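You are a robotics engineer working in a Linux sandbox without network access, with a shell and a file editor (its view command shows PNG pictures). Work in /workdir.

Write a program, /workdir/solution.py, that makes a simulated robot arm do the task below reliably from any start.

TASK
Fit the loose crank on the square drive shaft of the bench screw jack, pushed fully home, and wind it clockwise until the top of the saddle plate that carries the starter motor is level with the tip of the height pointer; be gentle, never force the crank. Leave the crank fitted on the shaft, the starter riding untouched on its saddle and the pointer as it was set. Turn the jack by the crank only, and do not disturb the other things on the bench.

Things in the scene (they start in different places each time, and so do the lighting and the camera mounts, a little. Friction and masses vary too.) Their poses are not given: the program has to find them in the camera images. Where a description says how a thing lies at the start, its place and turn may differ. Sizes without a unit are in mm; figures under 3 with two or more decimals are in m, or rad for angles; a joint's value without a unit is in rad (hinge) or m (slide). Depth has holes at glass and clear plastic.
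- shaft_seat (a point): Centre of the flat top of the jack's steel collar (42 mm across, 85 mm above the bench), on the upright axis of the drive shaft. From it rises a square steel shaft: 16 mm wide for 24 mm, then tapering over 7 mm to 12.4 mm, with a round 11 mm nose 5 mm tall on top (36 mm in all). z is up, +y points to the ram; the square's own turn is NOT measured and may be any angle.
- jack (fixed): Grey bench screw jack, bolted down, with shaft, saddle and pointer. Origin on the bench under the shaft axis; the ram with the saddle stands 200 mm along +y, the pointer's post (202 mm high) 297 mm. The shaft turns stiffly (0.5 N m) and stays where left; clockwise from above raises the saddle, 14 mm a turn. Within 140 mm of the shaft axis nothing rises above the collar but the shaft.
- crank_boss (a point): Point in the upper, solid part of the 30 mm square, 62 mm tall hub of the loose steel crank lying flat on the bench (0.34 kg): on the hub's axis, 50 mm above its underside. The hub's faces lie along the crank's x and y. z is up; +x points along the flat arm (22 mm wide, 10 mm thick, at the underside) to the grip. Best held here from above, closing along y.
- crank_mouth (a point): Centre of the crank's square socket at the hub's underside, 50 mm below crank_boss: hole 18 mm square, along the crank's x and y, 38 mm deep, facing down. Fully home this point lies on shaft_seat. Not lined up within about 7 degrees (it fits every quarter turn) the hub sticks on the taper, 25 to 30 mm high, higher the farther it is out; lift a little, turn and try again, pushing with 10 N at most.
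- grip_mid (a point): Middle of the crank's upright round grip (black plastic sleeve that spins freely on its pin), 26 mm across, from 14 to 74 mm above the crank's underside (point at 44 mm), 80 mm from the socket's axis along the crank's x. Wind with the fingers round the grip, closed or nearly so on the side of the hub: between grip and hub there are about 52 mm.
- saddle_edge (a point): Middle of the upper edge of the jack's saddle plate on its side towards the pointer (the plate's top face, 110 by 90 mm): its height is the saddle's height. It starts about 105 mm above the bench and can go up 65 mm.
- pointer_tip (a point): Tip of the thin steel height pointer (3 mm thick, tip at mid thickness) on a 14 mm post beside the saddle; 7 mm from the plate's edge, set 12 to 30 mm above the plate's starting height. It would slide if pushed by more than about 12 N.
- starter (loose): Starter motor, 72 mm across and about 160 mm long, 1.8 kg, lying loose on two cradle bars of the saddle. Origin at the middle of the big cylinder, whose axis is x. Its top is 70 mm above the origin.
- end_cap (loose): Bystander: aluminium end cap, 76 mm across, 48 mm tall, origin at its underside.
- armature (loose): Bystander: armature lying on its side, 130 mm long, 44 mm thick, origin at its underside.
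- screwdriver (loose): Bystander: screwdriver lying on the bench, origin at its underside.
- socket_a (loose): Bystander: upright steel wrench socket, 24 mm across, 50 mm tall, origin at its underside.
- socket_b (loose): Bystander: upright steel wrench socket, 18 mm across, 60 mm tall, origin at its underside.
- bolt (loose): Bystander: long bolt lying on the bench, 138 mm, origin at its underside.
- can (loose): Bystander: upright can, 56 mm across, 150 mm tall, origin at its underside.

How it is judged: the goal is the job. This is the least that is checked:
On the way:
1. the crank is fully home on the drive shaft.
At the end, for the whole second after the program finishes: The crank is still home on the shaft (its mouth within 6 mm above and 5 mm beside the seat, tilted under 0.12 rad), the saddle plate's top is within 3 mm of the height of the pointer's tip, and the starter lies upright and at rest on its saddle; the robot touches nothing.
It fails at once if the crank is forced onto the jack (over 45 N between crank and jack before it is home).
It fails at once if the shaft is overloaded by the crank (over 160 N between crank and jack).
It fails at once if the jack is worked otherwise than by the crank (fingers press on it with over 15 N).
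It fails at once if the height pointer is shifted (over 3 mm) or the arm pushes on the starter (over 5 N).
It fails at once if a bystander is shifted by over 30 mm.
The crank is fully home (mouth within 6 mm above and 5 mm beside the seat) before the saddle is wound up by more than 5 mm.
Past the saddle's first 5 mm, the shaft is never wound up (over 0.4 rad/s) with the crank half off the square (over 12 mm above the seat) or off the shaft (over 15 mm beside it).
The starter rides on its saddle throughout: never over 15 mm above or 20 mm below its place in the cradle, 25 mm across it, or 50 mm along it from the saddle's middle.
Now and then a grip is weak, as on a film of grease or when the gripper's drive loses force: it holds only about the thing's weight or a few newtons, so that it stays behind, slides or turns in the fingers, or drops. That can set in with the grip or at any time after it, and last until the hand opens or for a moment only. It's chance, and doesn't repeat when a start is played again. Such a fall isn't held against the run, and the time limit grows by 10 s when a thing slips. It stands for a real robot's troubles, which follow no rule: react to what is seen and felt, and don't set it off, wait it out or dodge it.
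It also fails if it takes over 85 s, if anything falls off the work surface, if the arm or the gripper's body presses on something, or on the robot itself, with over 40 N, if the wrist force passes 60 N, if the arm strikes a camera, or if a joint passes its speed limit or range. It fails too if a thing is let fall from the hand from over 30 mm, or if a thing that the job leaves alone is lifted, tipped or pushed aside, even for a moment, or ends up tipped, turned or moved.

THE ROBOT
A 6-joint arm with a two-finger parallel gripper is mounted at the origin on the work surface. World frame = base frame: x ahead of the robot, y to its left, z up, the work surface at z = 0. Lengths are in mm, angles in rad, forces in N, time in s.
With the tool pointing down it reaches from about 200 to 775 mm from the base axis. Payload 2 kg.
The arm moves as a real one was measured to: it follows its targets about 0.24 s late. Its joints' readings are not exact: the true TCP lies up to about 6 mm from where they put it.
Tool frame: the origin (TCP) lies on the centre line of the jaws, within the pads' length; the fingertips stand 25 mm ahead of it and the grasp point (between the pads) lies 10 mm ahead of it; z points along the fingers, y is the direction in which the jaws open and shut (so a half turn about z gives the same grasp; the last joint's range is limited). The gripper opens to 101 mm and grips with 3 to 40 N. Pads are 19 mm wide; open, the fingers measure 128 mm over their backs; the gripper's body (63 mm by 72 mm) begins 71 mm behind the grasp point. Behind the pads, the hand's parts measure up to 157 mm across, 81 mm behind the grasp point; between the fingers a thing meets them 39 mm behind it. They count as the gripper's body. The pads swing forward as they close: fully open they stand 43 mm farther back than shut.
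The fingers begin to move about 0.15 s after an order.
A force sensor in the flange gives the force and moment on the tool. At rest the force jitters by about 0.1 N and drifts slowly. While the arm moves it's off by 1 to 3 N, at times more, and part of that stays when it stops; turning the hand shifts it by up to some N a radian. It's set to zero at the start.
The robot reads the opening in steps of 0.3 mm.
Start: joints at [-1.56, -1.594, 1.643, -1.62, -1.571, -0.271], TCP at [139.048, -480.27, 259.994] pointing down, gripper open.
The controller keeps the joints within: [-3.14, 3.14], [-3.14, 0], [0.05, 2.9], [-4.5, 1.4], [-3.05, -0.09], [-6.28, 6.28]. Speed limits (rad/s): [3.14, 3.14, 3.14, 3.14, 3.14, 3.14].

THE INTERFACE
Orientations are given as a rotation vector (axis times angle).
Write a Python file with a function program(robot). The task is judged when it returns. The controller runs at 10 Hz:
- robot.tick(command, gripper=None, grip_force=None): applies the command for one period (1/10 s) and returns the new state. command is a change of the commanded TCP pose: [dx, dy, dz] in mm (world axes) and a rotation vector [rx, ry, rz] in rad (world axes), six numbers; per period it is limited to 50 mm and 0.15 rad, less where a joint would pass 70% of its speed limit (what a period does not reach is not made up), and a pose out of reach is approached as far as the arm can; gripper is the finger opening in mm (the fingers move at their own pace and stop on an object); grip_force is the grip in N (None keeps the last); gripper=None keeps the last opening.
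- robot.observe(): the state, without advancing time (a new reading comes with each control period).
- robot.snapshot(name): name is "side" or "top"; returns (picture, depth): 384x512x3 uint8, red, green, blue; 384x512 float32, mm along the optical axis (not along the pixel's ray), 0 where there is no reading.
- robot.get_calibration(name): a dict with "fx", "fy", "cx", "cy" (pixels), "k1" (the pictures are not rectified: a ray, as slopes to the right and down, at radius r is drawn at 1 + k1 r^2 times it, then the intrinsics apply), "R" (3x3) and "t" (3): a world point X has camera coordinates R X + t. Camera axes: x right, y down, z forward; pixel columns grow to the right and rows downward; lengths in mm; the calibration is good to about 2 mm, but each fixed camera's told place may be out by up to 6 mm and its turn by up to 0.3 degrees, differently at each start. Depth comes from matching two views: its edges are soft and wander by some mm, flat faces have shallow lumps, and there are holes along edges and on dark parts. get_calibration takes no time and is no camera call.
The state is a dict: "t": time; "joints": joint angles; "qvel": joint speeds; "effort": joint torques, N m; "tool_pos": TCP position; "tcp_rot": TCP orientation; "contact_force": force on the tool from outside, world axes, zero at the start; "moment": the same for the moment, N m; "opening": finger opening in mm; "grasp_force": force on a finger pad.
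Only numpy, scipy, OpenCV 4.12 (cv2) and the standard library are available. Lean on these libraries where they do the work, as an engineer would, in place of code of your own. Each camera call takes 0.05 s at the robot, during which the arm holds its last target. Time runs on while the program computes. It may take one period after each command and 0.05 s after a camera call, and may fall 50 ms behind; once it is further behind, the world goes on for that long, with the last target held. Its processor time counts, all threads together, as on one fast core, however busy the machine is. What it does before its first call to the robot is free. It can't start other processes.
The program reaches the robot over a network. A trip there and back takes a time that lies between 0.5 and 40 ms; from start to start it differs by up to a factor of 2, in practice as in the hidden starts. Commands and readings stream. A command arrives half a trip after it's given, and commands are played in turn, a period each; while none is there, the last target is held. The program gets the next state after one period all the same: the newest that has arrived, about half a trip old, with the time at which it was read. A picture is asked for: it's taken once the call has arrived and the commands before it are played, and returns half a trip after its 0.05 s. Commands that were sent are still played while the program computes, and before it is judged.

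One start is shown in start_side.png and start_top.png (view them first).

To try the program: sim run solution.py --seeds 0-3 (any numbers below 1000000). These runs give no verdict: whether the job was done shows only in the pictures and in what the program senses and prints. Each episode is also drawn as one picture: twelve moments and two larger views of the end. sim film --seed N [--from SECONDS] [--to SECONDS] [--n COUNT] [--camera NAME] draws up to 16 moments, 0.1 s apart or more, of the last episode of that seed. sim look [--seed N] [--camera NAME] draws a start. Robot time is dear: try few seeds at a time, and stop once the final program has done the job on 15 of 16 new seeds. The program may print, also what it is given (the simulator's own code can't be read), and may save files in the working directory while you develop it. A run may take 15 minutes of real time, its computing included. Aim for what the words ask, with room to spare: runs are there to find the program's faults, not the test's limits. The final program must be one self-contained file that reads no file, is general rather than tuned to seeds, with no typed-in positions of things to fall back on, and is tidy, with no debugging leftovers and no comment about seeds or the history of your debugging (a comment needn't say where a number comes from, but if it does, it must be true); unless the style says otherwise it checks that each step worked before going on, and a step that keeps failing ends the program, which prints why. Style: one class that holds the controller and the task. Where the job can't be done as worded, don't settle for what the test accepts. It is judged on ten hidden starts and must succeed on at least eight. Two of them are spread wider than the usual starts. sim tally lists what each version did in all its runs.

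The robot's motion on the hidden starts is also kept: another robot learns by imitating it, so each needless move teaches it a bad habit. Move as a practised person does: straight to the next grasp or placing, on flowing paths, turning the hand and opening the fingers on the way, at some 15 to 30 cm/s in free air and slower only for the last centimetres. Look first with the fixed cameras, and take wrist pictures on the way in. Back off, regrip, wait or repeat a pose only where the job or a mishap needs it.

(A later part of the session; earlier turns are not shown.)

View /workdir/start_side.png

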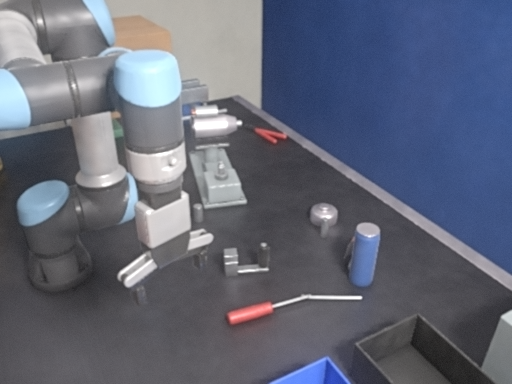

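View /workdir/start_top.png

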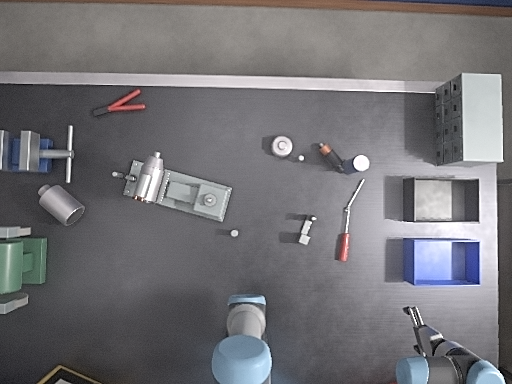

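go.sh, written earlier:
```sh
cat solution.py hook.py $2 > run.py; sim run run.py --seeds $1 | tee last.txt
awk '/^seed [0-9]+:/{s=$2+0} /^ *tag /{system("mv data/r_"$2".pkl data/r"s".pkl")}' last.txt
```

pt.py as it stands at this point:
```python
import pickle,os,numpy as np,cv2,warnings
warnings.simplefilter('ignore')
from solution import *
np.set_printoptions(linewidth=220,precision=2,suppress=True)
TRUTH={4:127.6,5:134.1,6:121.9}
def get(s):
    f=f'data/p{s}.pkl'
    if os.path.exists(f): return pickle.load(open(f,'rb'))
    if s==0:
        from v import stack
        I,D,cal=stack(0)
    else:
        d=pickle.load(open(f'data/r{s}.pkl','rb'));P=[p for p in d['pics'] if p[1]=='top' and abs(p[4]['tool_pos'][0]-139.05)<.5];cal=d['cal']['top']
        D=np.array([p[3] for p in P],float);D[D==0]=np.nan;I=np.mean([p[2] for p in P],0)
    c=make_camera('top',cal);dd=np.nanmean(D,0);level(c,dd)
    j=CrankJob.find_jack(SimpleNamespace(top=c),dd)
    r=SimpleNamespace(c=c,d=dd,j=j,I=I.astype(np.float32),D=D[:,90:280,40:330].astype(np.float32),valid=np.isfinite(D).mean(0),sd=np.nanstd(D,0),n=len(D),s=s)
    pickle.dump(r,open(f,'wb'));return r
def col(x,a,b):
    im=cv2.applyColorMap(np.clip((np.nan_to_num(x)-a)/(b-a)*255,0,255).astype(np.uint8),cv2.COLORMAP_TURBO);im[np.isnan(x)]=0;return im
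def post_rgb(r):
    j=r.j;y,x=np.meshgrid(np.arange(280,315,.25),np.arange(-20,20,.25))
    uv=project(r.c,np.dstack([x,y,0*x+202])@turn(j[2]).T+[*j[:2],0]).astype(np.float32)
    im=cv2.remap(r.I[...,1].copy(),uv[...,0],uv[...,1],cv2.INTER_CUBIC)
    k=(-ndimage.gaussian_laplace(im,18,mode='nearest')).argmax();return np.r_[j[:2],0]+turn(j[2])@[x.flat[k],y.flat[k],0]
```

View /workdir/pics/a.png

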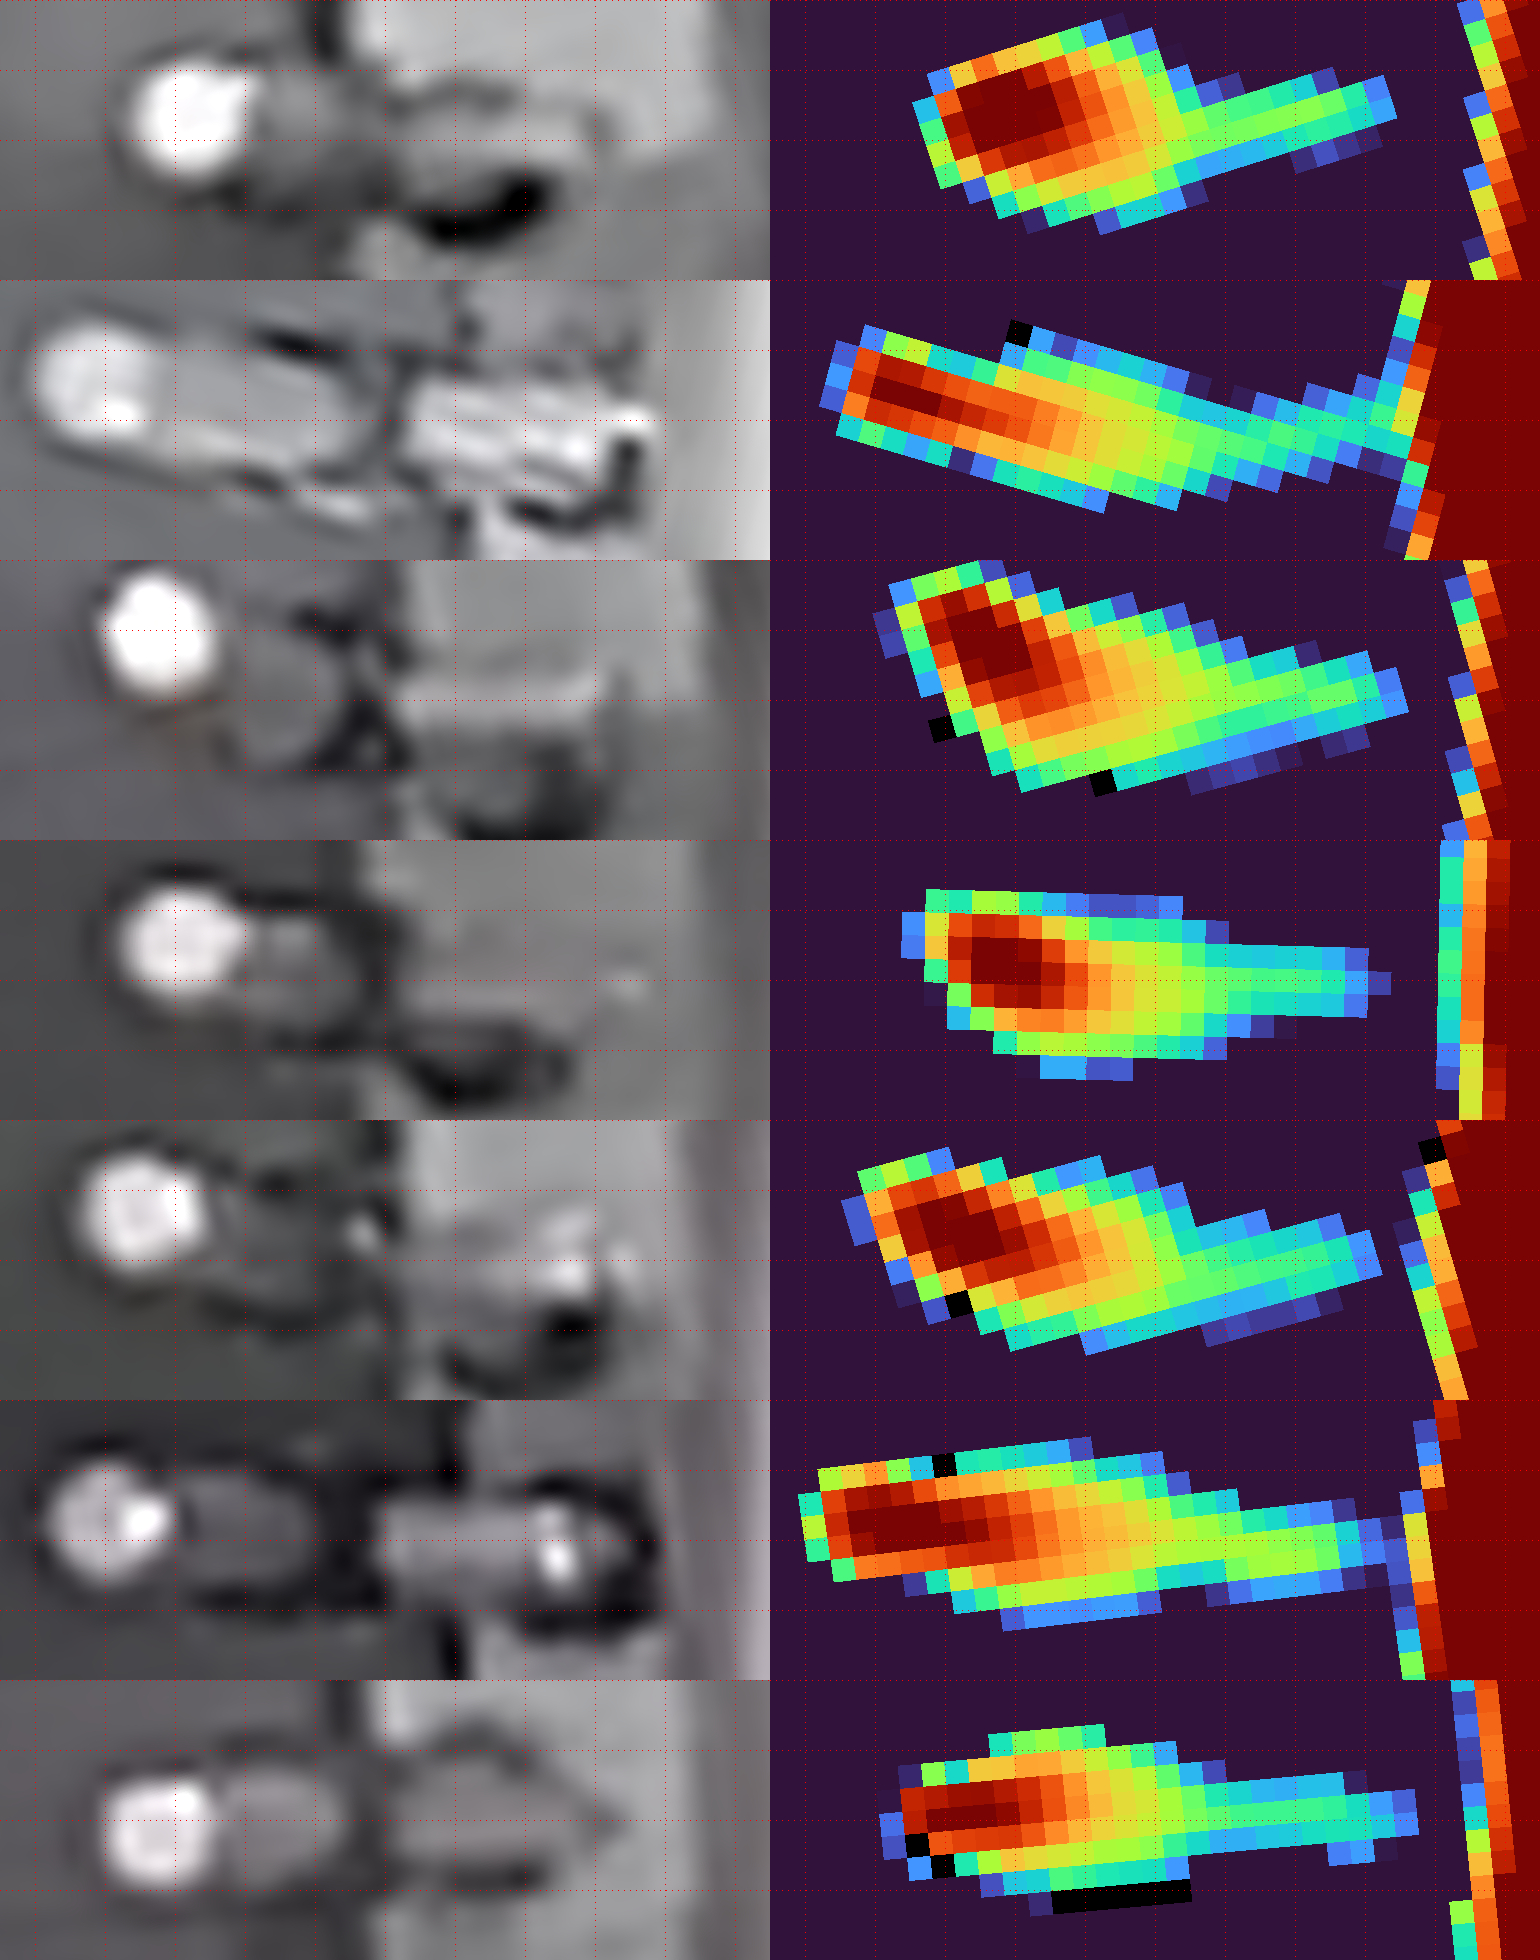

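```bash
cd /workdir; cat >> pt.py <<'E'
from scipy import linalg
G0=dict(w=6,tip=38,cr=13,ct=8,fr=16,ft=20,sig=1.17,pr=7,ws=.5,wl=4.,ls=1.1,ll=4.5,ss=1,floor=.5,gk=.03,pt=202)
def setup(r,G):
    c=r.c;p=post_rgb(r);v=p[:2]-r.j[:2];R=turn(np.arctan2(v[1],v[0])-np.pi/2)
    win=window(c,np.r_[corners((-14,14,-45,14,115,140),p,R),corners((-7,7,-7,7,202,202),p,R)],7)
    rays=c.rays[win];obs=r.d[win];H,W=obs.shape
    own=np.isfinite(cast(c,rays,[([('cyl',0,0,7,120,202),('cyl',0,0,13,120,135),('box',-6,6,-42,0,125,127)],p,R)]))
    oth=np.isfinite(cast(c,rays,[([('rod',-97,156,36,-70,70),('rod',-97,206,20,-60,40),('box',-55,55,-140,-52,97,105)],p,R)]))
    m=(ndimage.distance_transform_edt(~own)<=4.5)&(ndimage.distance_transform_edt(~oth)>3.5)&(r.valid[win]>.55)
    vv,uu=np.nonzero(m);P=np.c_[vv,uu].astype(float);D2=((P[:,None]-P)**2).sum(-1)
    g=np.hypot(*np.gradient(fill(obs,np.isnan(obs))))[m]
    val=r.valid[win][m]
    var=(2.6**2+(.35*g)**2)/(r.n*val)+G['floor']**2+(G['gk']*g)**2+((1-val)*.4*g)**2
    C=np.diag(var)+G['ls']**2*np.exp(-D2/2/G['ll']**2)+.3**2
    Lc=linalg.cholesky(C,lower=True);Wh=linalg.solve_triangular(Lc,np.eye(len(P)),lower=True)
    ev,V=linalg.eigh(np.exp(-D2/2/G['wl']**2));B=V[:,-26:]*np.sqrt(ev[-26:])*G['ws']
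    return SimpleNamespace(**locals())
def draw(S,G,dx,dy,h):
    w=G['w'];t=G['tip']
    sol=[('box',-64,64,-200,G.get('be',21),0,12),('cyl',0,0,G['fr'],12,G['ft']),('cyl',0,0,G['pr'],12,G['pt'])]
    mov=[('cyl',0,0,G['cr'],h-G['ct'],h+G['ct']),('box',-w,w,-t,0,h-1.5,h+1.5),('box',-w/2,w/2,-44,0,h-1.5,h+1.5)]
    o=S.p+S.R@[dx,dy,0];ss=G['ss'];rays=cv2.resize(S.rays,None,fx=ss,fy=ss)
    a=np.minimum(cast(S.c,rays,[(sol,o,S.R)]),-S.c.eye[2]/rays[...,2]);b=cast(S.c,rays,[(mov,o,S.R)])
    f=lambda x:cv2.GaussianBlur(cv2.resize(x,(S.W,S.H),interpolation=cv2.INTER_AREA),(0,0),G['sig'])
    return f(np.minimum(a,b)),f((b<a)/rays[...,2])
def solve(S,img,dh,hs=3.,it=5):
    co=ndimage.spline_filter(img);n=S.B.shape[1];x=np.zeros(2*n+1);y=S.obs[S.m]
    at=lambda q:ndimage.map_coordinates(co,q,prefilter=False,mode='mirror')
    for k in range(it+1):
        q=S.P.T+np.array([S.B@x[:n],S.B@x[n:-1]]);f=at(q);e=ndimage.map_coordinates(dh,q,order=1)*hs
        res=S.Wh@(y-f-e*x[-1])
        if k==it: break
        J=S.Wh@np.c_[((at(q+[[.02],[0]])-f)/.02)[:,None]*S.B,((at(q+[[0],[.02]])-f)/.02)[:,None]*S.B,e]
        A=J.T@J+np.eye(len(x));x+=np.linalg.solve(A,J.T@res-x)
    return res@res+x@x,x[-1]*hs,y-f-e*x[-1],np.linalg.slogdet(A)[1]+2*np.log(np.diag(S.Lc)).sum(),hs*np.linalg.inv(A)[-1,-1]**.5
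def est(r,G,S=None,dxs=np.arange(-2,2.1,.4),dys=(-1.6,-.8,0,.8,1.6)):
    S=S or setup(r,G);h=126
    for _ in range(2): h+=solve(S,*draw(S,{**G,'ss':3},0,0,h),hs=10)[1]
    out=[]
    for dx in dxs if G['ss']==1 else [0]:
        for dy in dys if G['ss']==1 else [0]:
            c,d,res,ld,sd=solve(S,*draw(S,G,dx,dy,h),hs=8);out.append((c,h+d,dx,dy,ld,sd,res))
    out.sort(key=lambda o:o[0]);return S,h,out
E
cat > a13.py <<'E'
from pt import *
import sys
G={**G0,**eval(sys.argv[1])};ims=[]
for s in eval(sys.argv[2]):
    r=get(s);_,_,o=est(r,{**G,'ss':3});S,h,out=est(r,G)
    print(s,TRUTH.get(s),'n',len(S.P),'smooth %.0f %.1f'%o[0][:2],'|',' | '.join('%.0f h%.1f (%.1f %.1f)'%x[:4] for x in out[:4]),'sd %.2f'%out[0][5])
    row=[]
    for res in (o[0][-1],out[0][-1]):
        im=np.full((30,50),np.nan);im[S.vv,S.uu]=-res;row.append(col(im,-8,8))
    im=np.full((30,50),np.nan);im[S.vv,S.uu]=cloud(r.c,r.d)[S.win][S.m][:,2];row.append(col(im,0,200))
    ims.append(np.hstack(row)[3:27])
cv2.imwrite('pics/a.png',cv2.resize(np.vstack(ims),None,fx=8,fy=8,interpolation=0))
E
export OMP_NUM_THREADS=1 OPENBLAS_NUM_THREADS=1; time python3 a13.py {} "range(7)"
```

View /workdir/pics/a.png

```text
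0 None n 280 smooth 328 129.2 | 282 h127.9 (-0.0 -1.6) | 285 h126.6 (1.6 -1.6) | 286 h127.5 (1.2 -0.8) | 295 h127.8 (-0.8 -0.8) sd 0.90
1 None n 311 smooth 282 116.6 | 227 h115.6 (0.8 0.8) | 237 h114.7 (0.4 0.0) | 237 h115.3 (1.2 0.8) | 240 h115.4 (-0.0 -1.6) sd 0.98
2 None n 287 smooth 312 125.4 | 262 h124.5 (1.2 -1.6) | 268 h124.5 (2.0 -0.8) | 283 h124.5 (-0.0 0.0) | 284 h124.3 (-1.2 -0.8) sd 0.99
3 None n 261 smooth 261 116.0 | 215 h119.6 (1.2 -0.8) | 217 h121.5 (0.8 -1.6) | 223 h121.3 (0.4 0.8) | 235 h121.8 (0.8 1.6) sd 0.99
4 127.6 n 269 smooth 271 119.3 | 235 h118.7 (0.8 0.0) | 242 h117.8 (-0.8 1.6) | 242 h117.0 (0.4 -1.6) | 245 h118.2 (1.2 -0.8) sd 1.08
5 134.1 n 277 smooth 269 132.1 | 256 h128.6 (0.8 1.6) | 261 h128.3 (0.4 1.6) | 265 h128.9 (0.8 0.0) | 268 h128.5 (0.8 0.8) sd 0.96
6 121.9 n 277 smooth 210 120.1 | 213 h115.4 (-0.4 -0.8) | 215 h115.0 (-0.8 -1.6) | 217 h115.5 (-0.4 0.0) | 222 h120.1 (0.4 0.0) sd 0.90

real	0m1.714s
user	0m1.528s
sys	0m0.107s
```

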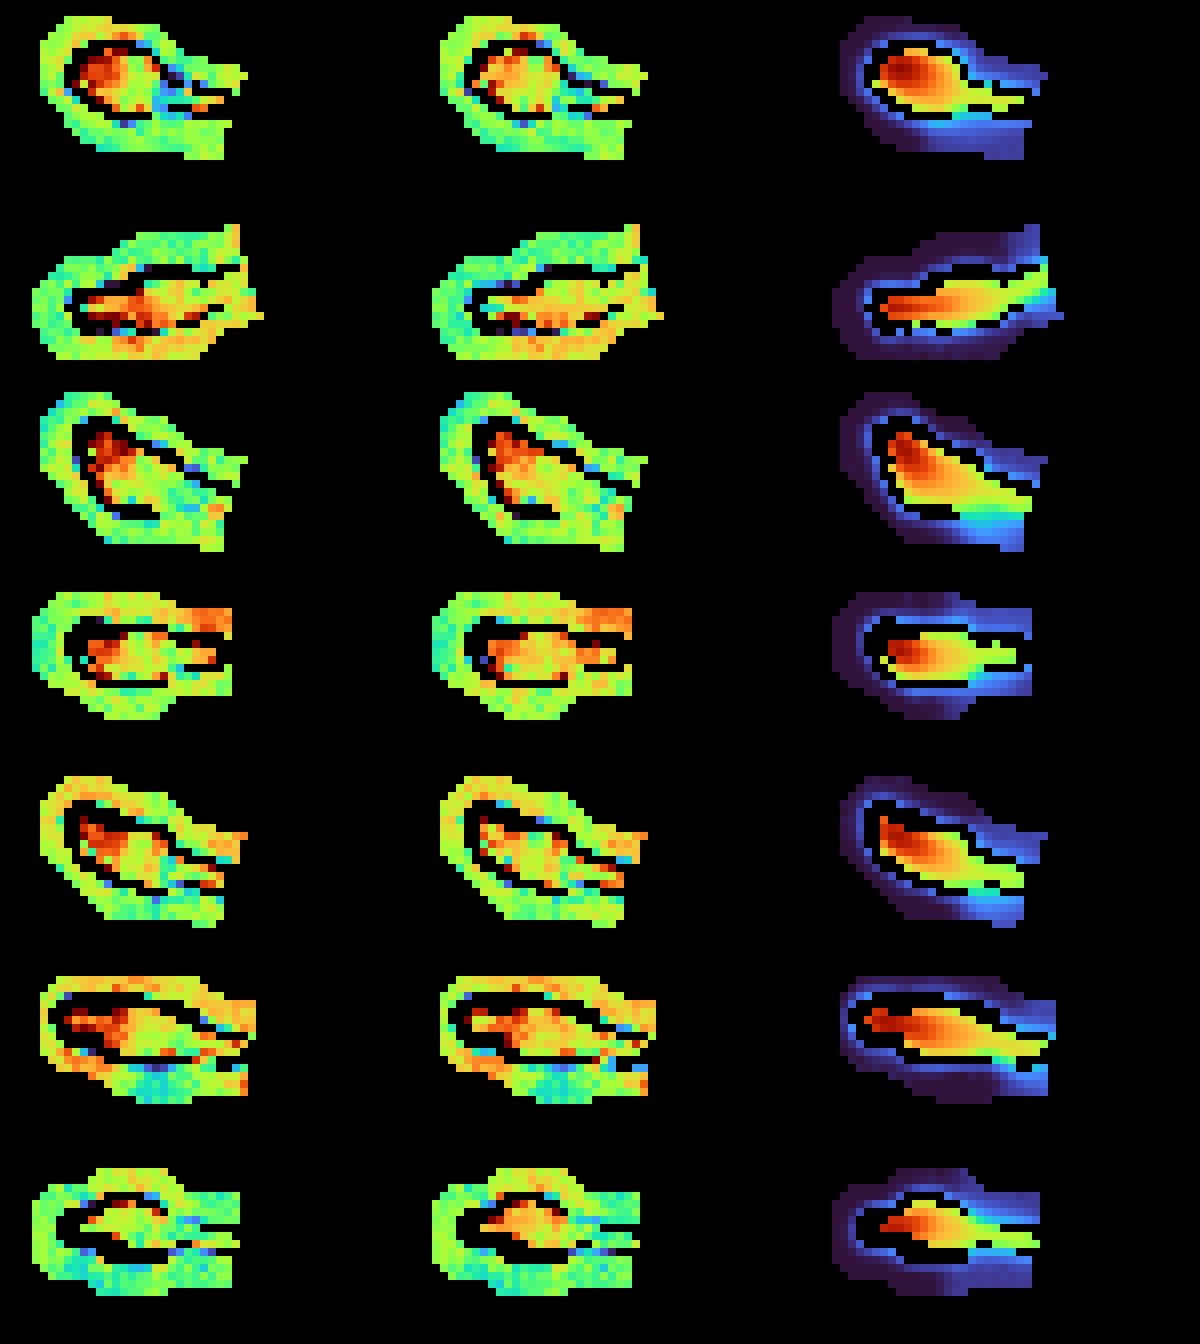

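```bash
cd /workdir; cat > a14.py <<'E'
from pt import *
import sys
from multiprocessing import Pool
G={**G0,'be':21,**eval(sys.argv[1])};seeds=list(eval(sys.argv[2]));RS={s:get(s) for s in seeds}
def one(a):
    o=est(RS[a[0]],a[1])[2];c=np.array([x[0]+x[4] for x in o]);w=np.exp(-(c-c.min())/2)
    return c.min()-2*np.log(w.sum()),o[0][1]
steps=dict(sig=.05,w=.4,cr=.5,ct=1.5,tip=2,fr=1,ft=2,pr=.3,be=1.5,ws=.1,wl=.6,ls=.2,ll=.7,floor=.2,gk=.015)
with Pool(4) as P:
    def ev(G): o=np.array(P.map(one,[(s,G) for s in seeds]));return o[:,0].sum(),o[:,1]
    best,h=ev(G)
    for sc in (1,1,1,.5,.5):
        for k,d in steps.items():
            for sg in (1,-1):
                imp=False
                while True:
                    g={**G,k:round(G[k]+sg*d*sc,3)}
                    if g[k]<=0: break
                    c,hh=ev(g)
                    if c<best: best,h,G,imp=c,hh,g,True
                    else: break
                if imp: break
        print(round(best),G,h,flush=True)
E
export OMP_NUM_THREADS=1 OPENBLAS_NUM_THREADS=1; time python3 a14.py {} "range(7)"
```

```text
3622 {'w': 5.2, 'tip': 38, 'cr': 13.5, 'ct': 8, 'fr': 15, 'ft': 22, 'sig': 1.12, 'pr': 7, 'ws': 0.6, 'wl': 4.0, 'ls': 1.1, 'll': 3.8, 'ss': 1, 'floor': 0.1, 'gk': 0.015, 'pt': 202, 'be': 21} [132.72 117.6  125.03 119.83 120.98 131.99 121.72]
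3599 {'w': 5.2, 'tip': 40, 'cr': 13.5, 'ct': 8, 'fr': 15, 'ft': 22, 'sig': 1.12, 'pr': 7, 'ws': 0.6, 'wl': 4.0, 'ls': 1.3, 'll': 3.8, 'ss': 1, 'floor': 0.1, 'gk': 0.015, 'pt': 202, 'be': 21} [132.79 117.4  124.87 119.35 121.03 132.19 120.84]
3599 {'w': 5.2, 'tip': 40, 'cr': 13.5, 'ct': 8, 'fr': 15, 'ft': 22, 'sig': 1.12, 'pr': 7, 'ws': 0.6, 'wl': 4.0, 'ls': 1.3, 'll': 3.8, 'ss': 1, 'floor': 0.1, 'gk': 0.015, 'pt': 202, 'be': 21} [132.79 117.4  124.87 119.35 121.03 132.19 120.84]
3585 {'w': 5.2, 'tip': 39.0, 'cr': 13.5, 'ct': 8, 'fr': 14.5, 'ft': 22, 'sig': 1.12, 'pr': 7, 'ws': 0.55, 'wl': 4.0, 'ls': 1.4, 'll': 4.15, 'ss': 1, 'floor': 0.1, 'gk': 0.007, 'pt': 202, 'be': 21} [132.94 117.16 124.71 119.17 120.59 132.21 120.73]
3585 {'w': 5.2, 'tip': 39.0, 'cr': 13.5, 'ct': 8, 'fr': 14.5, 'ft': 22, 'sig': 1.12, 'pr': 7, 'ws': 0.55, 'wl': 4.0, 'ls': 1.5, 'll': 4.15, 'ss': 1, 'floor': 0.1, 'gk': 0.007, 'pt': 202, 'be': 21} [133.05 117.1  124.65 119.07 120.59 132.3  120.67]

real	0m55.723s
user	2m51.921s
sys	0m1.403s
```

```bash
cd /workdir; cat > tl.py <<'E'
import pickle,sys,numpy as np
for sd in sys.argv[1:]:
    L=pickle.load(open(f'data/r{sd}.pkl','rb'))['log'];z=np.array([l[1][2] for l in L])
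    for k in np.nonzero(abs(np.diff(z)-3)<1e-6)[0]:
        print(sd,' | '.join('%.2f %.1f (%d %d)'%(l[2]['tool_pos'][2],l[2]['contact_force'][2],*(l[2]['moment'][:2]*1000)) for l in L[k-3:k+5]))
E
python3 tl.py 4 5 6
```

```text
4 223.20 0.3 (37 -171) | 222.85 0.2 (49 -178) | 222.56 2.0 (-19 36) | 222.50 4.5 (-144 335) | 222.45 6.7 (-260 582) | 222.64 -0.1 (44 -176) | 224.45 0.4 (51 -197) | 229.47 -1.3 (45 -188)
4 150.70 -0.3 (62 -181) | 150.35 0.3 (51 -182) | 149.99 -0.1 (54 -184) | 149.73 2.3 (-46 59) | 149.64 4.8 (-168 386) | 149.94 -0.0 (68 -182) | 152.28 -0.9 (51 -189) | 159.57 -0.4 (28 -184)
5 223.41 -0.2 (-339 -72) | 223.07 0.1 (-320 -41) | 222.71 0.0 (-315 -72) | 222.53 3.0 (-537 197) | 222.48 5.0 (-695 407) | 222.70 -0.2 (-324 -71) | 224.54 -0.8 (-298 -82) | 229.23 -0.0 (-312 -42)
5 156.91 0.4 (-349 -29) | 156.57 0.3 (-362 -45) | 156.22 0.1 (-340 -63) | 156.05 3.5 (-588 279) | 155.97 5.6 (-789 553) | 156.25 -0.2 (-311 -84) | 158.35 -0.3 (-306 -20) | 164.92 -1.1 (-347 -18)
6 224.20 0.6 (0 10) | 223.85 0.6 (-4 1) | 223.50 0.5 (-20 -15) | 223.19 3.0 (-153 257) | 223.15 5.8 (-304 628) | 223.39 -0.0 (-27 -15) | 225.18 -0.1 (-44 -8) | 229.32 -0.9 (-20 -34)
6 145.31 0.2 (-28 -30) | 144.97 -0.2 (-44 -27) | 144.61 0.1 (-47 -23) | 144.43 5.0 (-246 506) | 144.34 8.2 (-418 954) | 144.63 0.6 (-15 0) | 147.00 -0.6 (-41 -31) | 154.46 0.3 (-19 -17)
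```

```bash
cd /workdir; cat > xt.py <<'E'
def after(job,rec):
    j=job.jack;I=np.mean([p[2][...,1] for p in rec.pics[:8] if p[1]=='top'],0).astype(np.float32)
    y,x=np.meshgrid(np.arange(280,315,.25),np.arange(-20,20,.25))
    uv=project(job.top,np.dstack([x,y,0*x+202])@turn(j[2]).T+[*j[:2],0]).astype(np.float32)
    k=(-ndimage.gaussian_laplace(cv2.remap(I,uv[...,0],uv[...,1],cv2.INTER_CUBIC),18,mode='nearest')).argmax();px,py=x.flat[k],y.flat[k]
    R=turn(j[2]);yaw=job.target[3]+wrap(j[2]+np.pi/2-job.target[3],np.pi)
    at=lambda y,z:np.r_[j[:2]-job.shift[:2]+(R@[px,py+y,0])[:2],z+25,yaw,0,0]
    def touch(n):
        job.hold(4);F=[];Z=[]
        for i in range(n):
            job.send(job.target-[0,0,.35,0,0,0]);F.append(job.state['contact_force'][2]);Z.append(job.state['tool_pos'][2])
            if i>3 and F[-1]-np.mean(F[-10:-2])>2.2: break
        f=F[-1]-np.mean(F[-10:-2]);job.send(job.target+[0,0,3,0,0,0]);return Z[-1]+f/18,f
    job.glide(np.r_[job.target[:2],290,job.target[3:]],gripper=0.,overlap=2);job.glide(at(0,265),300);job.glide(at(0,207),120);job.hold(3);job.shift=job.sight_wrist();a=touch(50)
    job.glide(at(0,212),overlap=1);job.glide(at(-37,212));job.glide(at(-37,142+a[0]-227),120);b=touch(95);job.look(job.top,1);job.glide(at(-37,160))
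    print('TOUCH post %.2f (%.1f) blade %.2f (%.1f) tip %.2f'%(*a,*b,202-(a[0]-b[0])-1.5))
E
cat xt.py > xt2.py; cat >> xt2.py <<'E'
def tweak(job,rec):
    def run():
        d=job.look(job.top,24);level(job.top,d);job.jack=job.find_jack(d)
    job.run=run
E
for s in 1 2 3 4; do cp data/r$s.pkl data/r${s}m.pkl; done; bash go.sh 0-4 xt2.py | grep -E "seed|TOUCH|wrist"
```

```text
seed 0: ran (15.72 s, 0.21 s of it while the program computed)
  peaks (forces smoothed over 0.04 s; joint_speed as a share of its limit): {'wrist_N': 7.37, 'joint_speed': 0.46}
    6.1-6.2 sight_wrist [5.24 0.75 1.66] 
    TOUCH post 223.11 (3.6) blade 155.76 (4.9) tip 133.15
seed 1: ran (19.81 s, 0.1 s of it while the program computed)
  peaks (forces smoothed over 0.04 s; joint_speed as a share of its limit): {'wrist_N': 6.5, 'joint_speed': 0.55}
    6.5-6.6 sight_wrist [-2.3   2.81  1.64] 
    TOUCH post 223.18 (4.2) blade 143.09 (3.9) tip 120.41
seed 2: ran (17.35 s, 0.1 s of it while the program computed)
  peaks (forces smoothed over 0.04 s; joint_speed as a share of its limit): {'wrist_N': 6.04, 'joint_speed': 0.43}
    6.5-6.5 sight_wrist [1.02 0.31 2.09] 
    TOUCH post 222.60 (4.1) blade 151.33 (3.8) tip 129.22
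seed 3: ran (19.47 s, 0.09 s of it while the program computed)
  peaks (forces smoothed over 0.04 s; joint_speed as a share of its limit): {'wrist_N': 7.59, 'joint_speed': 0.44}
    6.4-6.5 sight_wrist [ 1.64 -0.78 -0.44] 
    TOUCH post 223.18 (3.8) blade 144.28 (4.3) tip 121.60
seed 4: ran (17.5 s, 0.1 s of it while the program computed)
  peaks (forces smoothed over 0.04 s; joint_speed as a share of its limit): {'wrist_N': 4.75, 'joint_speed': 0.45}
    6.2-6.3 sight_wrist [-0.75 -0.53 -0.76] 
    TOUCH post 222.71 (3.1) blade 149.85 (2.8) tip 127.64
seed 0 drawn, picture: /workdir/pics/film_23_0.png
seed 1 drawn, picture: /workdir/pics/film_23_1.png
seed 2 drawn, picture: /workdir/pics/film_23_2.png
seed 3 drawn, picture: /workdir/pics/film_23_3.png
seed 4 drawn, picture: /workdir/pics/film_23_4.png
```

```bash
cd /workdir; export OMP_NUM_THREADS=1 OPENBLAS_NUM_THREADS=1
sed -i 's/^TRUTH=.*/TRUTH={0:133.15,1:120.4,2:129.2,3:121.6,4:127.6,5:134.0,6:121.75}/' pt.py
python3 - <<'E'
s=open('pt.py').read()
s=s.replace("    out=[]\n    for dx in dxs","    out=[];hs=8\n    if G.get('fix'): h=TRUTH[r.s];hs=.3\n    for dx in dxs").replace("h),hs=8)","h),hs=hs)")
s=s.replace("        D=np.array([p[3] for p in P]","        if os.path.exists(f'data/r{s}m.pkl'): P+=[p for p in pickle.load(open(f'data/r{s}m.pkl','rb'))['pics'] if p[1]=='top' and abs(p[4]['tool_pos'][0]-139.05)<.5]\n        D=np.array([p[3] for p in P]")
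open('pt.py','w').write(s)
E
rm data/p[1-4].pkl
B="{'w': 4.6, 'tip': 39.0, 'cr': 13, 'ct': 7, 'fr': 14.5, 'ft': 22, 'sig': 1.12, 'ws': 0.55, 'ls': 1.3, 'll': 4.15, 'floor': 0.2, 'gk': 0.015,'fix':1}"
python3 a14.py "$B" "range(7)" | tee o.txt; G=$(tail -1 o.txt | grep -o '{.*}'); python3 a13.py "$G" "range(7)"; cp pics/a.png pics/b.png; python3 a13.py "{**$G,'fix':0}" "range(7)"
```

View /workdir/pics/b.png

```text
3349 {'w': 5.0, 'tip': 39.0, 'cr': 13.5, 'ct': 8.5, 'fr': 14.5, 'ft': 26, 'sig': 1.12, 'pr': 7, 'ws': 0.55, 'wl': 3.4, 'ls': 1.7, 'll': 4.15, 'ss': 1, 'floor': 0.2, 'gk': 0.015, 'pt': 202, 'be': 21, 'fix': 1} [133.17 120.12 129.1  121.51 127.47 133.99 121.7 ]
3347 {'w': 5.0, 'tip': 39.0, 'cr': 13.5, 'ct': 8.5, 'fr': 14.5, 'ft': 26, 'sig': 1.17, 'pr': 7, 'ws': 0.55, 'wl': 3.4, 'ls': 1.9, 'll': 4.15, 'ss': 1, 'floor': 0.2, 'gk': 0.015, 'pt': 202, 'be': 21, 'fix': 1} [133.3  120.24 129.22 121.64 127.57 133.98 121.81]
3347 {'w': 5.0, 'tip': 39.0, 'cr': 13.5, 'ct': 8.5, 'fr': 14.5, 'ft': 26, 'sig': 1.17, 'pr': 7, 'ws': 0.55, 'wl': 3.4, 'ls': 1.9, 'll': 4.15, 'ss': 1, 'floor': 0.2, 'gk': 0.015, 'pt': 202, 'be': 21, 'fix': 1} [133.3  120.24 129.22 121.64 127.57 133.98 121.81]
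3312 {'w': 5.0, 'tip': 39.0, 'cr': 13.5, 'ct': 8.5, 'fr': 14.0, 'ft': 25.0, 'sig': 1.145, 'pr': 7, 'ws': 0.5, 'wl': 3.4, 'ls': 1.8, 'll': 3.8, 'ss': 1, 'floor': 0.1, 'gk': 0.007, 'pt': 202, 'be': 21, 'fix': 1} [133.23 120.22 129.16 121.59 127.51 133.96 121.75]
3311 {'w': 5.0, 'tip': 39.0, 'cr': 13.5, 'ct': 8.5, 'fr': 14.0, 'ft': 25.0, 'sig': 1.145, 'pr': 7, 'ws': 0.5, 'wl': 3.4, 'ls': 1.7, 'll': 3.8, 'ss': 1, 'floor': 0.1, 'gk': 0.007, 'pt': 202, 'be': 21, 'fix': 1} [133.23 120.21 129.15 121.58 127.5  133.95 121.75]
0 133.15 n 280 smooth 272 133.3 | 217 h133.2 (1.2 -0.8) | 221 h133.2 (0.8 -0.8) | 243 h133.2 (0.4 -0.8) | 244 h133.2 (-2.0 -1.6) sd 0.29
1 120.4 n 309 smooth 401 120.3 | 362 h120.2 (0.4 0.0) | 382 h120.3 (0.8 1.6) | 388 h120.3 (-0.0 -0.8) | 389 h120.2 (0.4 0.8) sd 0.29
2 129.2 n 282 smooth 313 129.2 | 257 h129.2 (1.2 -1.6) | 288 h129.0 (0.8 -1.6) | 292 h129.1 (0.4 -1.6) | 297 h129.1 (1.6 -1.6) sd 0.29
3 121.6 n 270 smooth 293 121.5 | 218 h121.6 (-0.0 -0.8) | 248 h121.5 (-0.0 0.0) | 248 h121.5 (-0.4 0.0) | 251 h121.6 (0.4 -0.8) sd 0.29
4 127.6 n 276 smooth 292 127.4 | 289 h127.5 (-1.6 0.0) | 293 h127.5 (-1.6 -0.8) | 299 h127.3 (-0.0 -1.6) | 301 h127.3 (1.2 0.0) sd 0.29
5 134.0 n 277 smooth 241 134.0 | 206 h134.0 (0.8 1.6) | 208 h134.0 (0.8 0.8) | 217 h134.0 (1.2 1.6) | 228 h134.0 (1.2 0.0) sd 0.29
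6 121.75 n 277 smooth 233 121.9 | 186 h121.7 (-0.0 -0.8) | 188 h121.8 (-0.4 -0.8) | 191 h121.8 (-0.0 -1.6) | 192 h121.8 (-0.0 0.0) sd 0.29
0 133.15 n 280 smooth 281 136.4 | 234 h133.6 (-0.0 0.0) | 235 h134.1 (0.8 -0.8) | 238 h133.4 (-0.0 1.6) | 241 h133.8 (0.4 -1.6) sd 1.15
1 120.4 n 309 smooth 411 118.7 | 387 h118.5 (0.8 0.8) | 390 h118.1 (0.8 1.6) | 394 h118.1 (-0.0 -0.8) | 400 h118.5 (-0.0 -1.6) sd 1.08
2 129.2 n 282 smooth 321 130.8 | 277 h128.4 (1.2 -1.6) | 289 h127.8 (0.4 -1.6) | 301 h128.2 (0.4 0.8) | 309 h127.0 (1.6 -0.8) sd 1.11
3 121.6 n 270 smooth 289 120.4 | 235 h121.2 (-0.0 -0.8) | 247 h120.4 (-0.0 0.0) | 247 h120.6 (-0.4 0.0) | 250 h120.0 (-0.0 0.8) sd 1.22
4 127.6 n 276 smooth 298 124.0 | 278 h123.8 (1.2 0.0) | 281 h121.6 (1.6 0.0) | 281 h125.3 (-1.2 0.8) | 282 h122.4 (0.4 0.8) sd 1.15
5 134.0 n 277 smooth 238 134.7 | 196 h133.6 (0.8 1.6) | 205 h133.4 (0.8 0.8) | 216 h134.5 (0.8 0.0) | 219 h133.1 (1.2 1.6) sd 1.31
6 121.75 n 277 smooth 231 125.3 | 179 h123.0 (-0.0 -0.8) | 191 h121.8 (-0.0 -1.6) | 199 h122.2 (-0.8 -1.6) | 200 h122.3 (0.4 -1.6) sd 1.26
```

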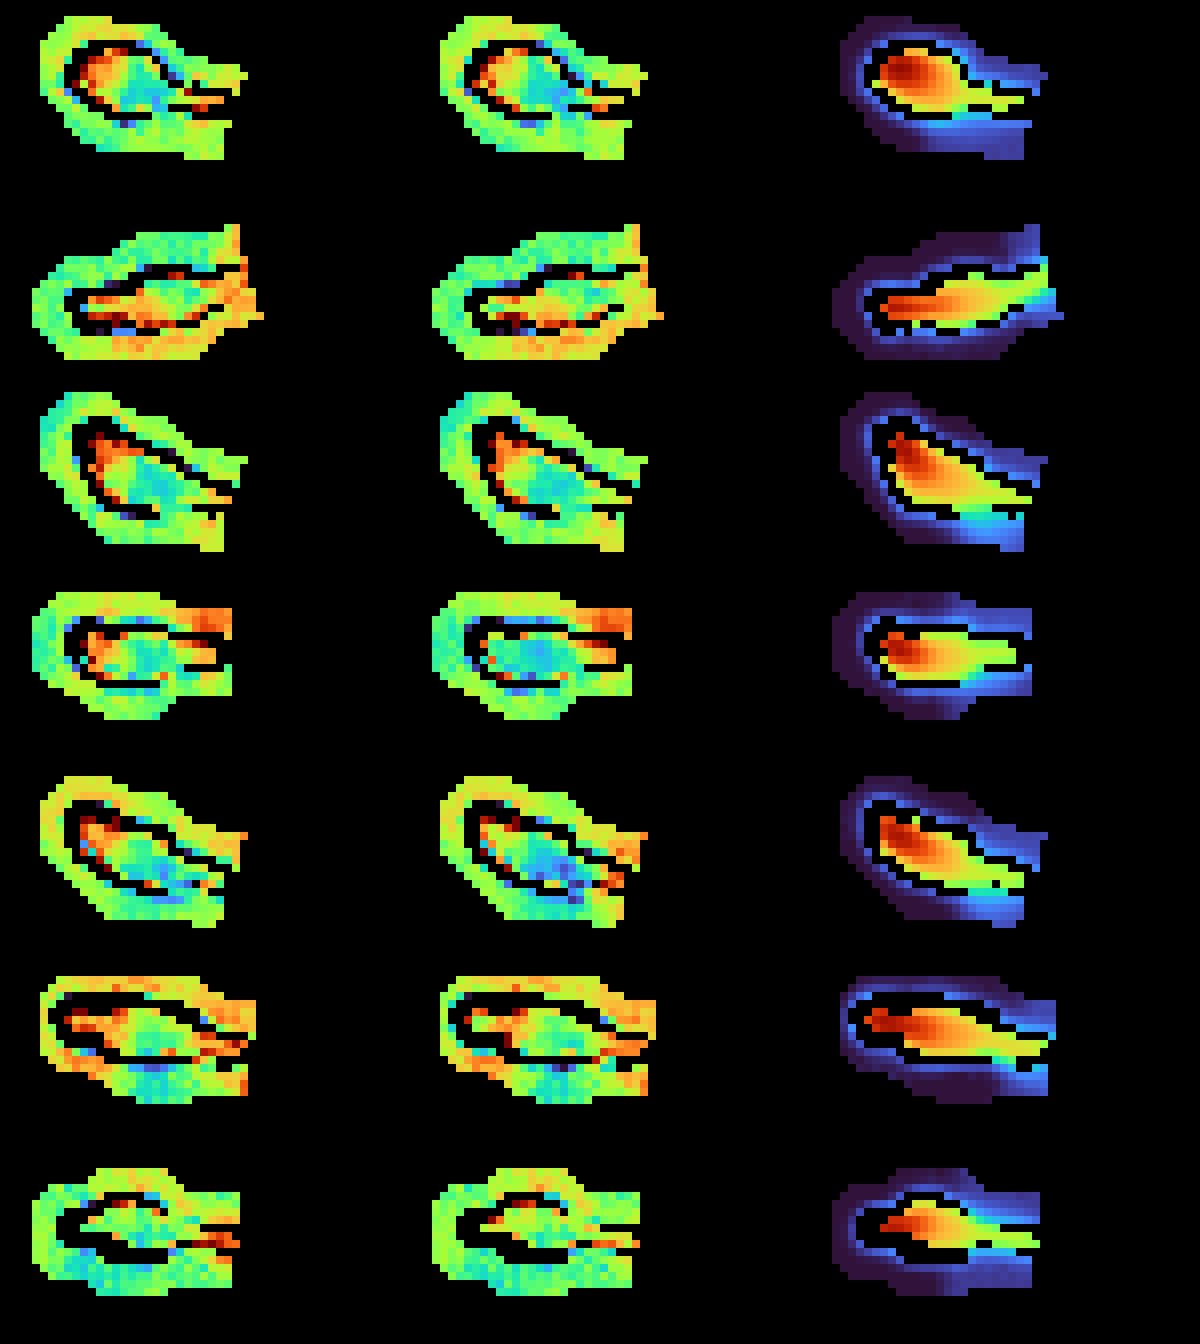

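```bash
cd /workdir; export OMP_NUM_THREADS=1 OPENBLAS_NUM_THREADS=1
cat >> pt.py <<'E'
from scipy.stats import qmc
from scipy.special import expit
G0=dict(w=5,tip=39,tw=2.5,cr=13,ct=8,cb=8,fr=14,ft=24,sig=1.08,pr=7,ws=.5,wl=3.6,ls=1.2,ll=4.2,floor=.2,gk=.012,pt=202,be=21,inv=1,sf=.35,g0=26,gs=4,vk=.15,N=256,ss=1,vmin=.3,pf=.35)
def setup(r,G):
    c=r.c
    if not hasattr(r,'p'): r.p=post_rgb(r)
    p=r.p;v=p[:2]-r.j[:2];R=turn(np.arctan2(v[1],v[0])-np.pi/2)
    win=window(c,np.r_[corners((-14,14,-45,14,115,140),p,R),corners((-7,7,-7,7,202,202),p,R)],6)
    rays=c.rays[win];obs=r.d[win];H,W=obs.shape
    own=np.isfinite(cast(c,rays,[([('cyl',0,0,7,120,202),('cyl',0,0,13,120,135),('box',-6,6,-42,0,125,127)],p,R)]))
    oth=np.isfinite(cast(c,rays,[([('rod',-97,156,36,-70,70),('rod',-97,206,20,-60,40),('box',-55,55,-140,-52,97,105)],p,R)]))
    m=(ndimage.distance_transform_edt(~own)<=4.5)&(ndimage.distance_transform_edt(~oth)>4)&(r.valid[win]>G['vmin'])
    vv,uu=np.nonzero(m);P=np.c_[vv,uu].astype(float);D2=((P[:,None]-P)**2).sum(-1)
    g=np.hypot(*np.gradient(fill(obs,np.isnan(obs))))[m]
    val=r.valid[win][m]
    var=(2.6**2+(G['pf']*g)**2)/(r.n*val)+G['floor']**2+(G['gk']*g)**2+((1-val)*G['vk']*g)**2
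    C=np.diag(var)+G['ls']**2*np.exp(-D2/2/G['ll']**2)+.3**2
    Lc=linalg.cholesky(C,lower=True);Wh=linalg.solve_triangular(Lc,np.eye(len(P)),lower=True)
    ev,V=linalg.eigh(np.exp(-D2/2/G['wl']**2));B=V[:,-30:]*np.sqrt(ev[-30:])*G['ws']
    return SimpleNamespace(**locals())
def draw(S,G,dx,dy,h,ss=1,dh=0):
    w=G['w'];t=G['tip']
    sol=[('box',-64,64,-200,G['be'],0,12),('cyl',0,0,G['fr'],12,G['ft']),('cyl',0,0,G['pr'],12,G['pt'])]
    mov=[('cyl',0,0,G['cr'],h-G['cb'],h+G['ct']),('box',-w,w,-t,0,h-1.5,h+1.5),('box',-G['tw'],G['tw'],-44,0,h-1.5,h+1.5)]
    o=S.p+S.R@[dx,dy,0];rays=cv2.resize(S.rays,None,fx=ss,fy=ss)
    x=np.minimum(np.minimum(cast(S.c,rays,[(sol,o,S.R)]),-S.c.eye[2]/rays[...,2]),cast(S.c,rays,[(mov,o,S.R)])+dh/rays[...,2])
    if G['inv']: x=1/x
    x=cv2.GaussianBlur(cv2.resize(x,(S.W,S.H),interpolation=cv2.INTER_AREA),(0,0),G['sig'])
    if G['inv']: x=1/x
    up=lambda a:cv2.resize(a,None,fx=3,fy=3)
    K=.1+.9*expit((G['g0']-up(np.hypot(*np.gradient(x))))/G['gs']);bl=lambda a:cv2.GaussianBlur(a,(0,0),3*G['sf'])
    return bl(K*up(x))/bl(K)
def samp(img,q): return ndimage.map_coordinates(img,3*q+1,order=1,mode='nearest')
def solve(S,img,dh,hs,x=None,it=5):
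    n=S.B.shape[1];x=np.zeros(2*n+1) if x is None else x.copy();y=S.obs[S.m]
    for k in range(it+1):
        q=S.P.T+np.array([S.B@x[:n],S.B@x[n:-1]]);f=samp(img,q);e=samp(dh,q)*hs
        res=S.Wh@(y-f-e*x[-1])
        if k==it: break
        J=S.Wh@np.c_[((samp(img,q+[[.15],[0]])-samp(img,q-[[.15],[0]]))/.3)[:,None]*S.B,((samp(img,q+[[0],[.15]])-samp(img,q-[[0],[.15]]))/.3)[:,None]*S.B,e]
        A=J.T@J+np.eye(len(x));x+=np.linalg.solve(A,J.T@res-x)
    return SimpleNamespace(c=res@res+x@x,d=x[-1]*hs,res=y-f-e*x[-1],ld=np.linalg.slogdet(A)[1]+2*np.log(np.diag(S.Lc)).sum(),A=A,J=J,x=x,q=q,e=e)
U=qmc.Sobol(3,seed=0).random(4096)*2-1
def est(r,G):
    S=setup(r,G);h=126;y=S.obs[S.m];hs=1.;span=6
    dh=draw(S,G,0,0,h,3,1)-draw(S,G,0,0,h,3)
    if G.get('fix'): h=TRUTH[r.s];hs=.3;span=.3
    else:
        for _ in range(2): h+=solve(S,draw(S,G,.5,0,h,3),dh,10).d
    ref=solve(S,draw(S,G,.5,0,h,3),dh,hs)
    def batch(C,ref):
        ims=[draw(S,G,*c) for c in C];Rr=S.Wh@(y-ref.e*ref.x[-1]-np.array([samp(i,ref.q) for i in ims])).T+(ref.J@ref.x)[:,None]
        T=ref.J.T@Rr;lin=(Rr**2).sum(0)-(T*np.linalg.solve(ref.A,T)).sum(0)
        return [(solve(S,ims[k],dh,hs,ref.x,3),C[k]) for k in np.argsort(lin)[:6]]
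    N=G['N'];out=batch(U[:N]*[1.8,2,span]+[.5,0,h],ref);out.sort(key=lambda o:o[0].c)
    for k in range(3): out+=batch(U[:N//6]*[.5,.6,span/4]+out[k][1],out[k][0])
    out.sort(key=lambda o:o[0].c)
    return S,h,[(o.c,c[2]+o.d,c[0],c[1],o.ld,0,o.res) for o,c in out]
E
sed -i 's/^steps=.*/steps=dict(sig=.05,sf=.06,w=.3,cr=.5,ct=1,tip=2,tw=1,cb=4,fr=1,ft=2,pr=.2,be=1.5,g0=4,gs=2,ws=.1,wl=.5,ls=.2,ll=.6,floor=.15,gk=.008,vk=.05,pf=.08)/; s/for sc in (1,1,1,.5,.5)/for sc in (1,1,.5)/; s/c.min()-2\*np.log(w.sum())/c.min()/' a14.py
sed -i "s/_,_,o=est(r,{\*\*G,'ss':3});S,h,out=est(r,G)/S,h,out=est(r,G);o=[(0,h,out[5][-1])]/" a13.py
for inv in 0 1; do python3 a14.py "{'fix':1,'inv':$inv,'N':128}" "range(7)" | tail -1 | tee o$inv.txt;  G=$(tail -1 o$inv.txt | grep -o '{.*}'); python3 a13.py "{**$G,'fix':0,'N':512}" "range(7)"; python3 a13.py "$G" "range(7)" >/dev/null; cp pics/a.png pics/inv$inv.png; done
```

```text
3594 {'w': 5, 'tip': 39, 'tw': 2.5, 'cr': 14.0, 'ct': 7.5, 'cb': 12, 'fr': 13.5, 'ft': 26, 'sig': 1.055, 'pr': 7, 'ws': 0.55, 'wl': 3.35, 'ls': 1.4, 'll': 4.2, 'floor': 0.125, 'gk': 0.004, 'pt': 202, 'be': 19.5, 'inv': 0, 'sf': 0.29, 'g0': 36.0, 'gs': 5.0, 'vk': 0.2, 'N': 128, 'ss': 1, 'vmin': 0.3, 'pf': 0.23, 'fix': 1} [133.47 120.16 129.16 121.75 127.34 134.06 122.15]
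0 133.15 n 295 smooth 0 138.6 | 264 h136.4 (0.9 -0.1) | 265 h137.9 (0.7 -0.8) | 266 h137.2 (0.9 -0.3) | 267 h136.2 (0.9 0.0) sd 0.00
1 120.4 n 322 smooth 0 120.3 | 415 h120.8 (0.3 -0.8) | 417 h121.4 (0.3 -1.1) | 418 h121.3 (0.3 -1.4) | 427 h121.3 (0.4 -0.8) sd 0.00
2 129.2 n 309 smooth 0 131.8 | 323 h130.2 (0.3 0.2) | 323 h130.6 (0.1 -0.5) | 325 h129.4 (0.5 0.7) | 326 h129.5 (0.5 0.7) sd 0.00
3 121.6 n 290 smooth 0 122.1 | 265 h121.3 (0.0 -0.6) | 276 h120.3 (0.1 -0.3) | 276 h120.5 (0.2 -0.2) | 277 h120.5 (0.1 -0.3) sd 0.00
4 127.6 n 302 smooth 0 125.3 | 411 h124.9 (-0.2 -0.9) | 412 h124.1 (-0.1 -0.5) | 412 h126.3 (-0.0 0.4) | 412 h125.8 (0.2 0.4) sd 0.00
5 134.0 n 305 smooth 0 137.7 | 268 h136.2 (1.3 0.5) | 274 h137.2 (1.1 0.8) | 274 h136.4 (1.2 1.2) | 276 h134.8 (1.2 1.0) sd 0.00
6 121.75 n 286 smooth 0 124.8 | 220 h124.2 (-0.3 0.6) | 221 h123.2 (-0.3 0.7) | 223 h123.8 (-0.3 0.8) | 224 h123.6 (-0.1 0.6) sd 0.00
3607 {'w': 5, 'tip': 39, 'tw': 2.5, 'cr': 13.5, 'ct': 6, 'cb': 8, 'fr': 14, 'ft': 26, 'sig': 1.055, 'pr': 7, 'ws': 0.45, 'wl': 3.1, 'ls': 1.5, 'll': 4.2, 'floor': 0.125, 'gk': 0.004, 'pt': 202, 'be': 21, 'inv': 1, 'sf': 0.32, 'g0': 36.0, 'gs': 6, 'vk': 0.2, 'N': 128, 'ss': 1, 'vmin': 0.3, 'pf': 0.23, 'fix': 1} [133.54 120.24 129.39 121.63 127.81 133.99 121.89]
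0 133.15 n 295 smooth 0 139.0 | 241 h135.6 (1.0 -1.1) | 244 h136.2 (0.9 -1.4) | 248 h134.9 (1.1 -0.6) | 248 h134.7 (1.0 -0.5) sd 0.00
1 120.4 n 322 smooth 0 120.5 | 422 h120.7 (0.3 -0.8) | 423 h123.1 (0.3 -0.3) | 427 h122.0 (0.4 0.3) | 428 h120.8 (0.4 -0.4) sd 0.00
2 129.2 n 309 smooth 0 131.6 | 349 h129.1 (0.3 -1.9) | 352 h129.4 (0.1 -2.2) | 354 h128.6 (0.8 -1.1) | 356 h130.3 (0.2 -1.8) sd 0.00
3 121.6 n 290 smooth 0 123.3 | 288 h123.8 (0.0 -0.6) | 291 h123.8 (0.0 -0.7) | 293 h124.0 (0.1 -0.7) | 293 h124.1 (-0.0 -0.9) sd 0.00
4 127.6 n 302 smooth 0 126.6 | 396 h124.8 (0.4 0.5) | 396 h124.4 (0.3 0.3) | 397 h123.9 (0.4 0.5) | 398 h123.8 (0.5 0.9) sd 0.00
5 134.0 n 305 smooth 0 138.0 | 261 h135.7 (0.8 1.1) | 261 h135.4 (0.8 1.1) | 262 h135.0 (0.9 1.1) | 263 h136.9 (1.0 1.1) sd 0.00
6 121.75 n 286 smooth 0 125.3 | 221 h123.8 (0.0 -0.9) | 222 h123.8 (-0.0 -0.6) | 224 h123.6 (-0.1 -0.6) | 226 h123.3 (-0.0 -0.4) sd 0.00
```

```bash
cd /workdir; export OMP_NUM_THREADS=1 OPENBLAS_NUM_THREADS=1; cat > a15.py <<'E'
from pt import *
import time
SAD=[('box',-55,55,155,245,-8,0)]
ST=[('rod',200,51,36,-60,50),('rod',200,51,28,50,85),('rod',200,101,20,-47,23)]
for s in range(7):
    r=get(s);o=np.r_[r.j[:2],0];R=turn(r.j[2]);t=time.time()
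    x,a=fit(r.c,r.d,corners((-45,45,165,235,150,226),o,R),lambda p:[(SAD,o+[0,0,p[0]],R),(ST,o+R@[p[1],p[2],p[0]],R)],[105,0,0],[1,2,2])
    POST=[('box',-64,64,-60,21,0,12),('cyl',0,0,14,12,25),('cyl',0,0,7,12,202)];PO=[('cyl',0,0,13.5,-8,8),('box',-5,5,-41,0,-1.5,1.5)]
    p0=o+R@[0,297,0]
    y,b=fit(r.c,r.d,corners((-10,10,-25,7,125,202),p0,R),lambda p:[(POST,p0+R@[*p[:2],0],R),(PO,p0+R@p,R),(SAD,o+[0,0,x[0]],R),(ST,o+R@[x[1],x[2],x[0]],R)],[0,0,126],[2,2,2])
    print(s,x,a,y,b,(post_rgb(r)-p0)@R,'err %.1f'%(y[2]-TRUTH[s]),round(time.time()-t,2))
E
python3 a15.py
```

```text
0 [106.21   2.18   0.06] 1.0 [ -3.57  -0.73 139.7 ] 1.0 [-5.5  1.   0. ] err 6.6 0.08
1 [105.81  -3.35   0.43] 0.9991589571068125 [ -2.3   -0.14 119.1 ] 1.0 [-1.25  0.5   0.  ] err -1.3 0.08
2 [104.15   0.08  -0.48] 0.9956217162872154 [ -0.99  -1.52 130.25] 1.0 [-1.75  0.5   0.  ] err 1.0 0.09
3 [104.78  -5.11  -0.45] 0.9933014354066986 [ -0.84  -2.07 126.22] 1.0 [-0.25 -0.5   0.  ] err 4.6 0.07
4 [105.69   1.39   0.47] 0.9982222222222222 [ -0.12  -0.56 125.94] 1.0 [-0.25 -0.75  0.  ] err -1.7 0.07
5 [104.04  -6.28   1.41] 0.9983193277310924 [  0.01   1.75 132.26] 0.995850622406639 [-0.5 -1.5  0. ] err -1.7 0.07
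6 [105.84   5.03  -0.2 ] 0.9980525803310614 [ -0.81   0.34 121.33] 0.9959349593495935 [-2.25  1.    0.  ] err -0.4 0.07
```

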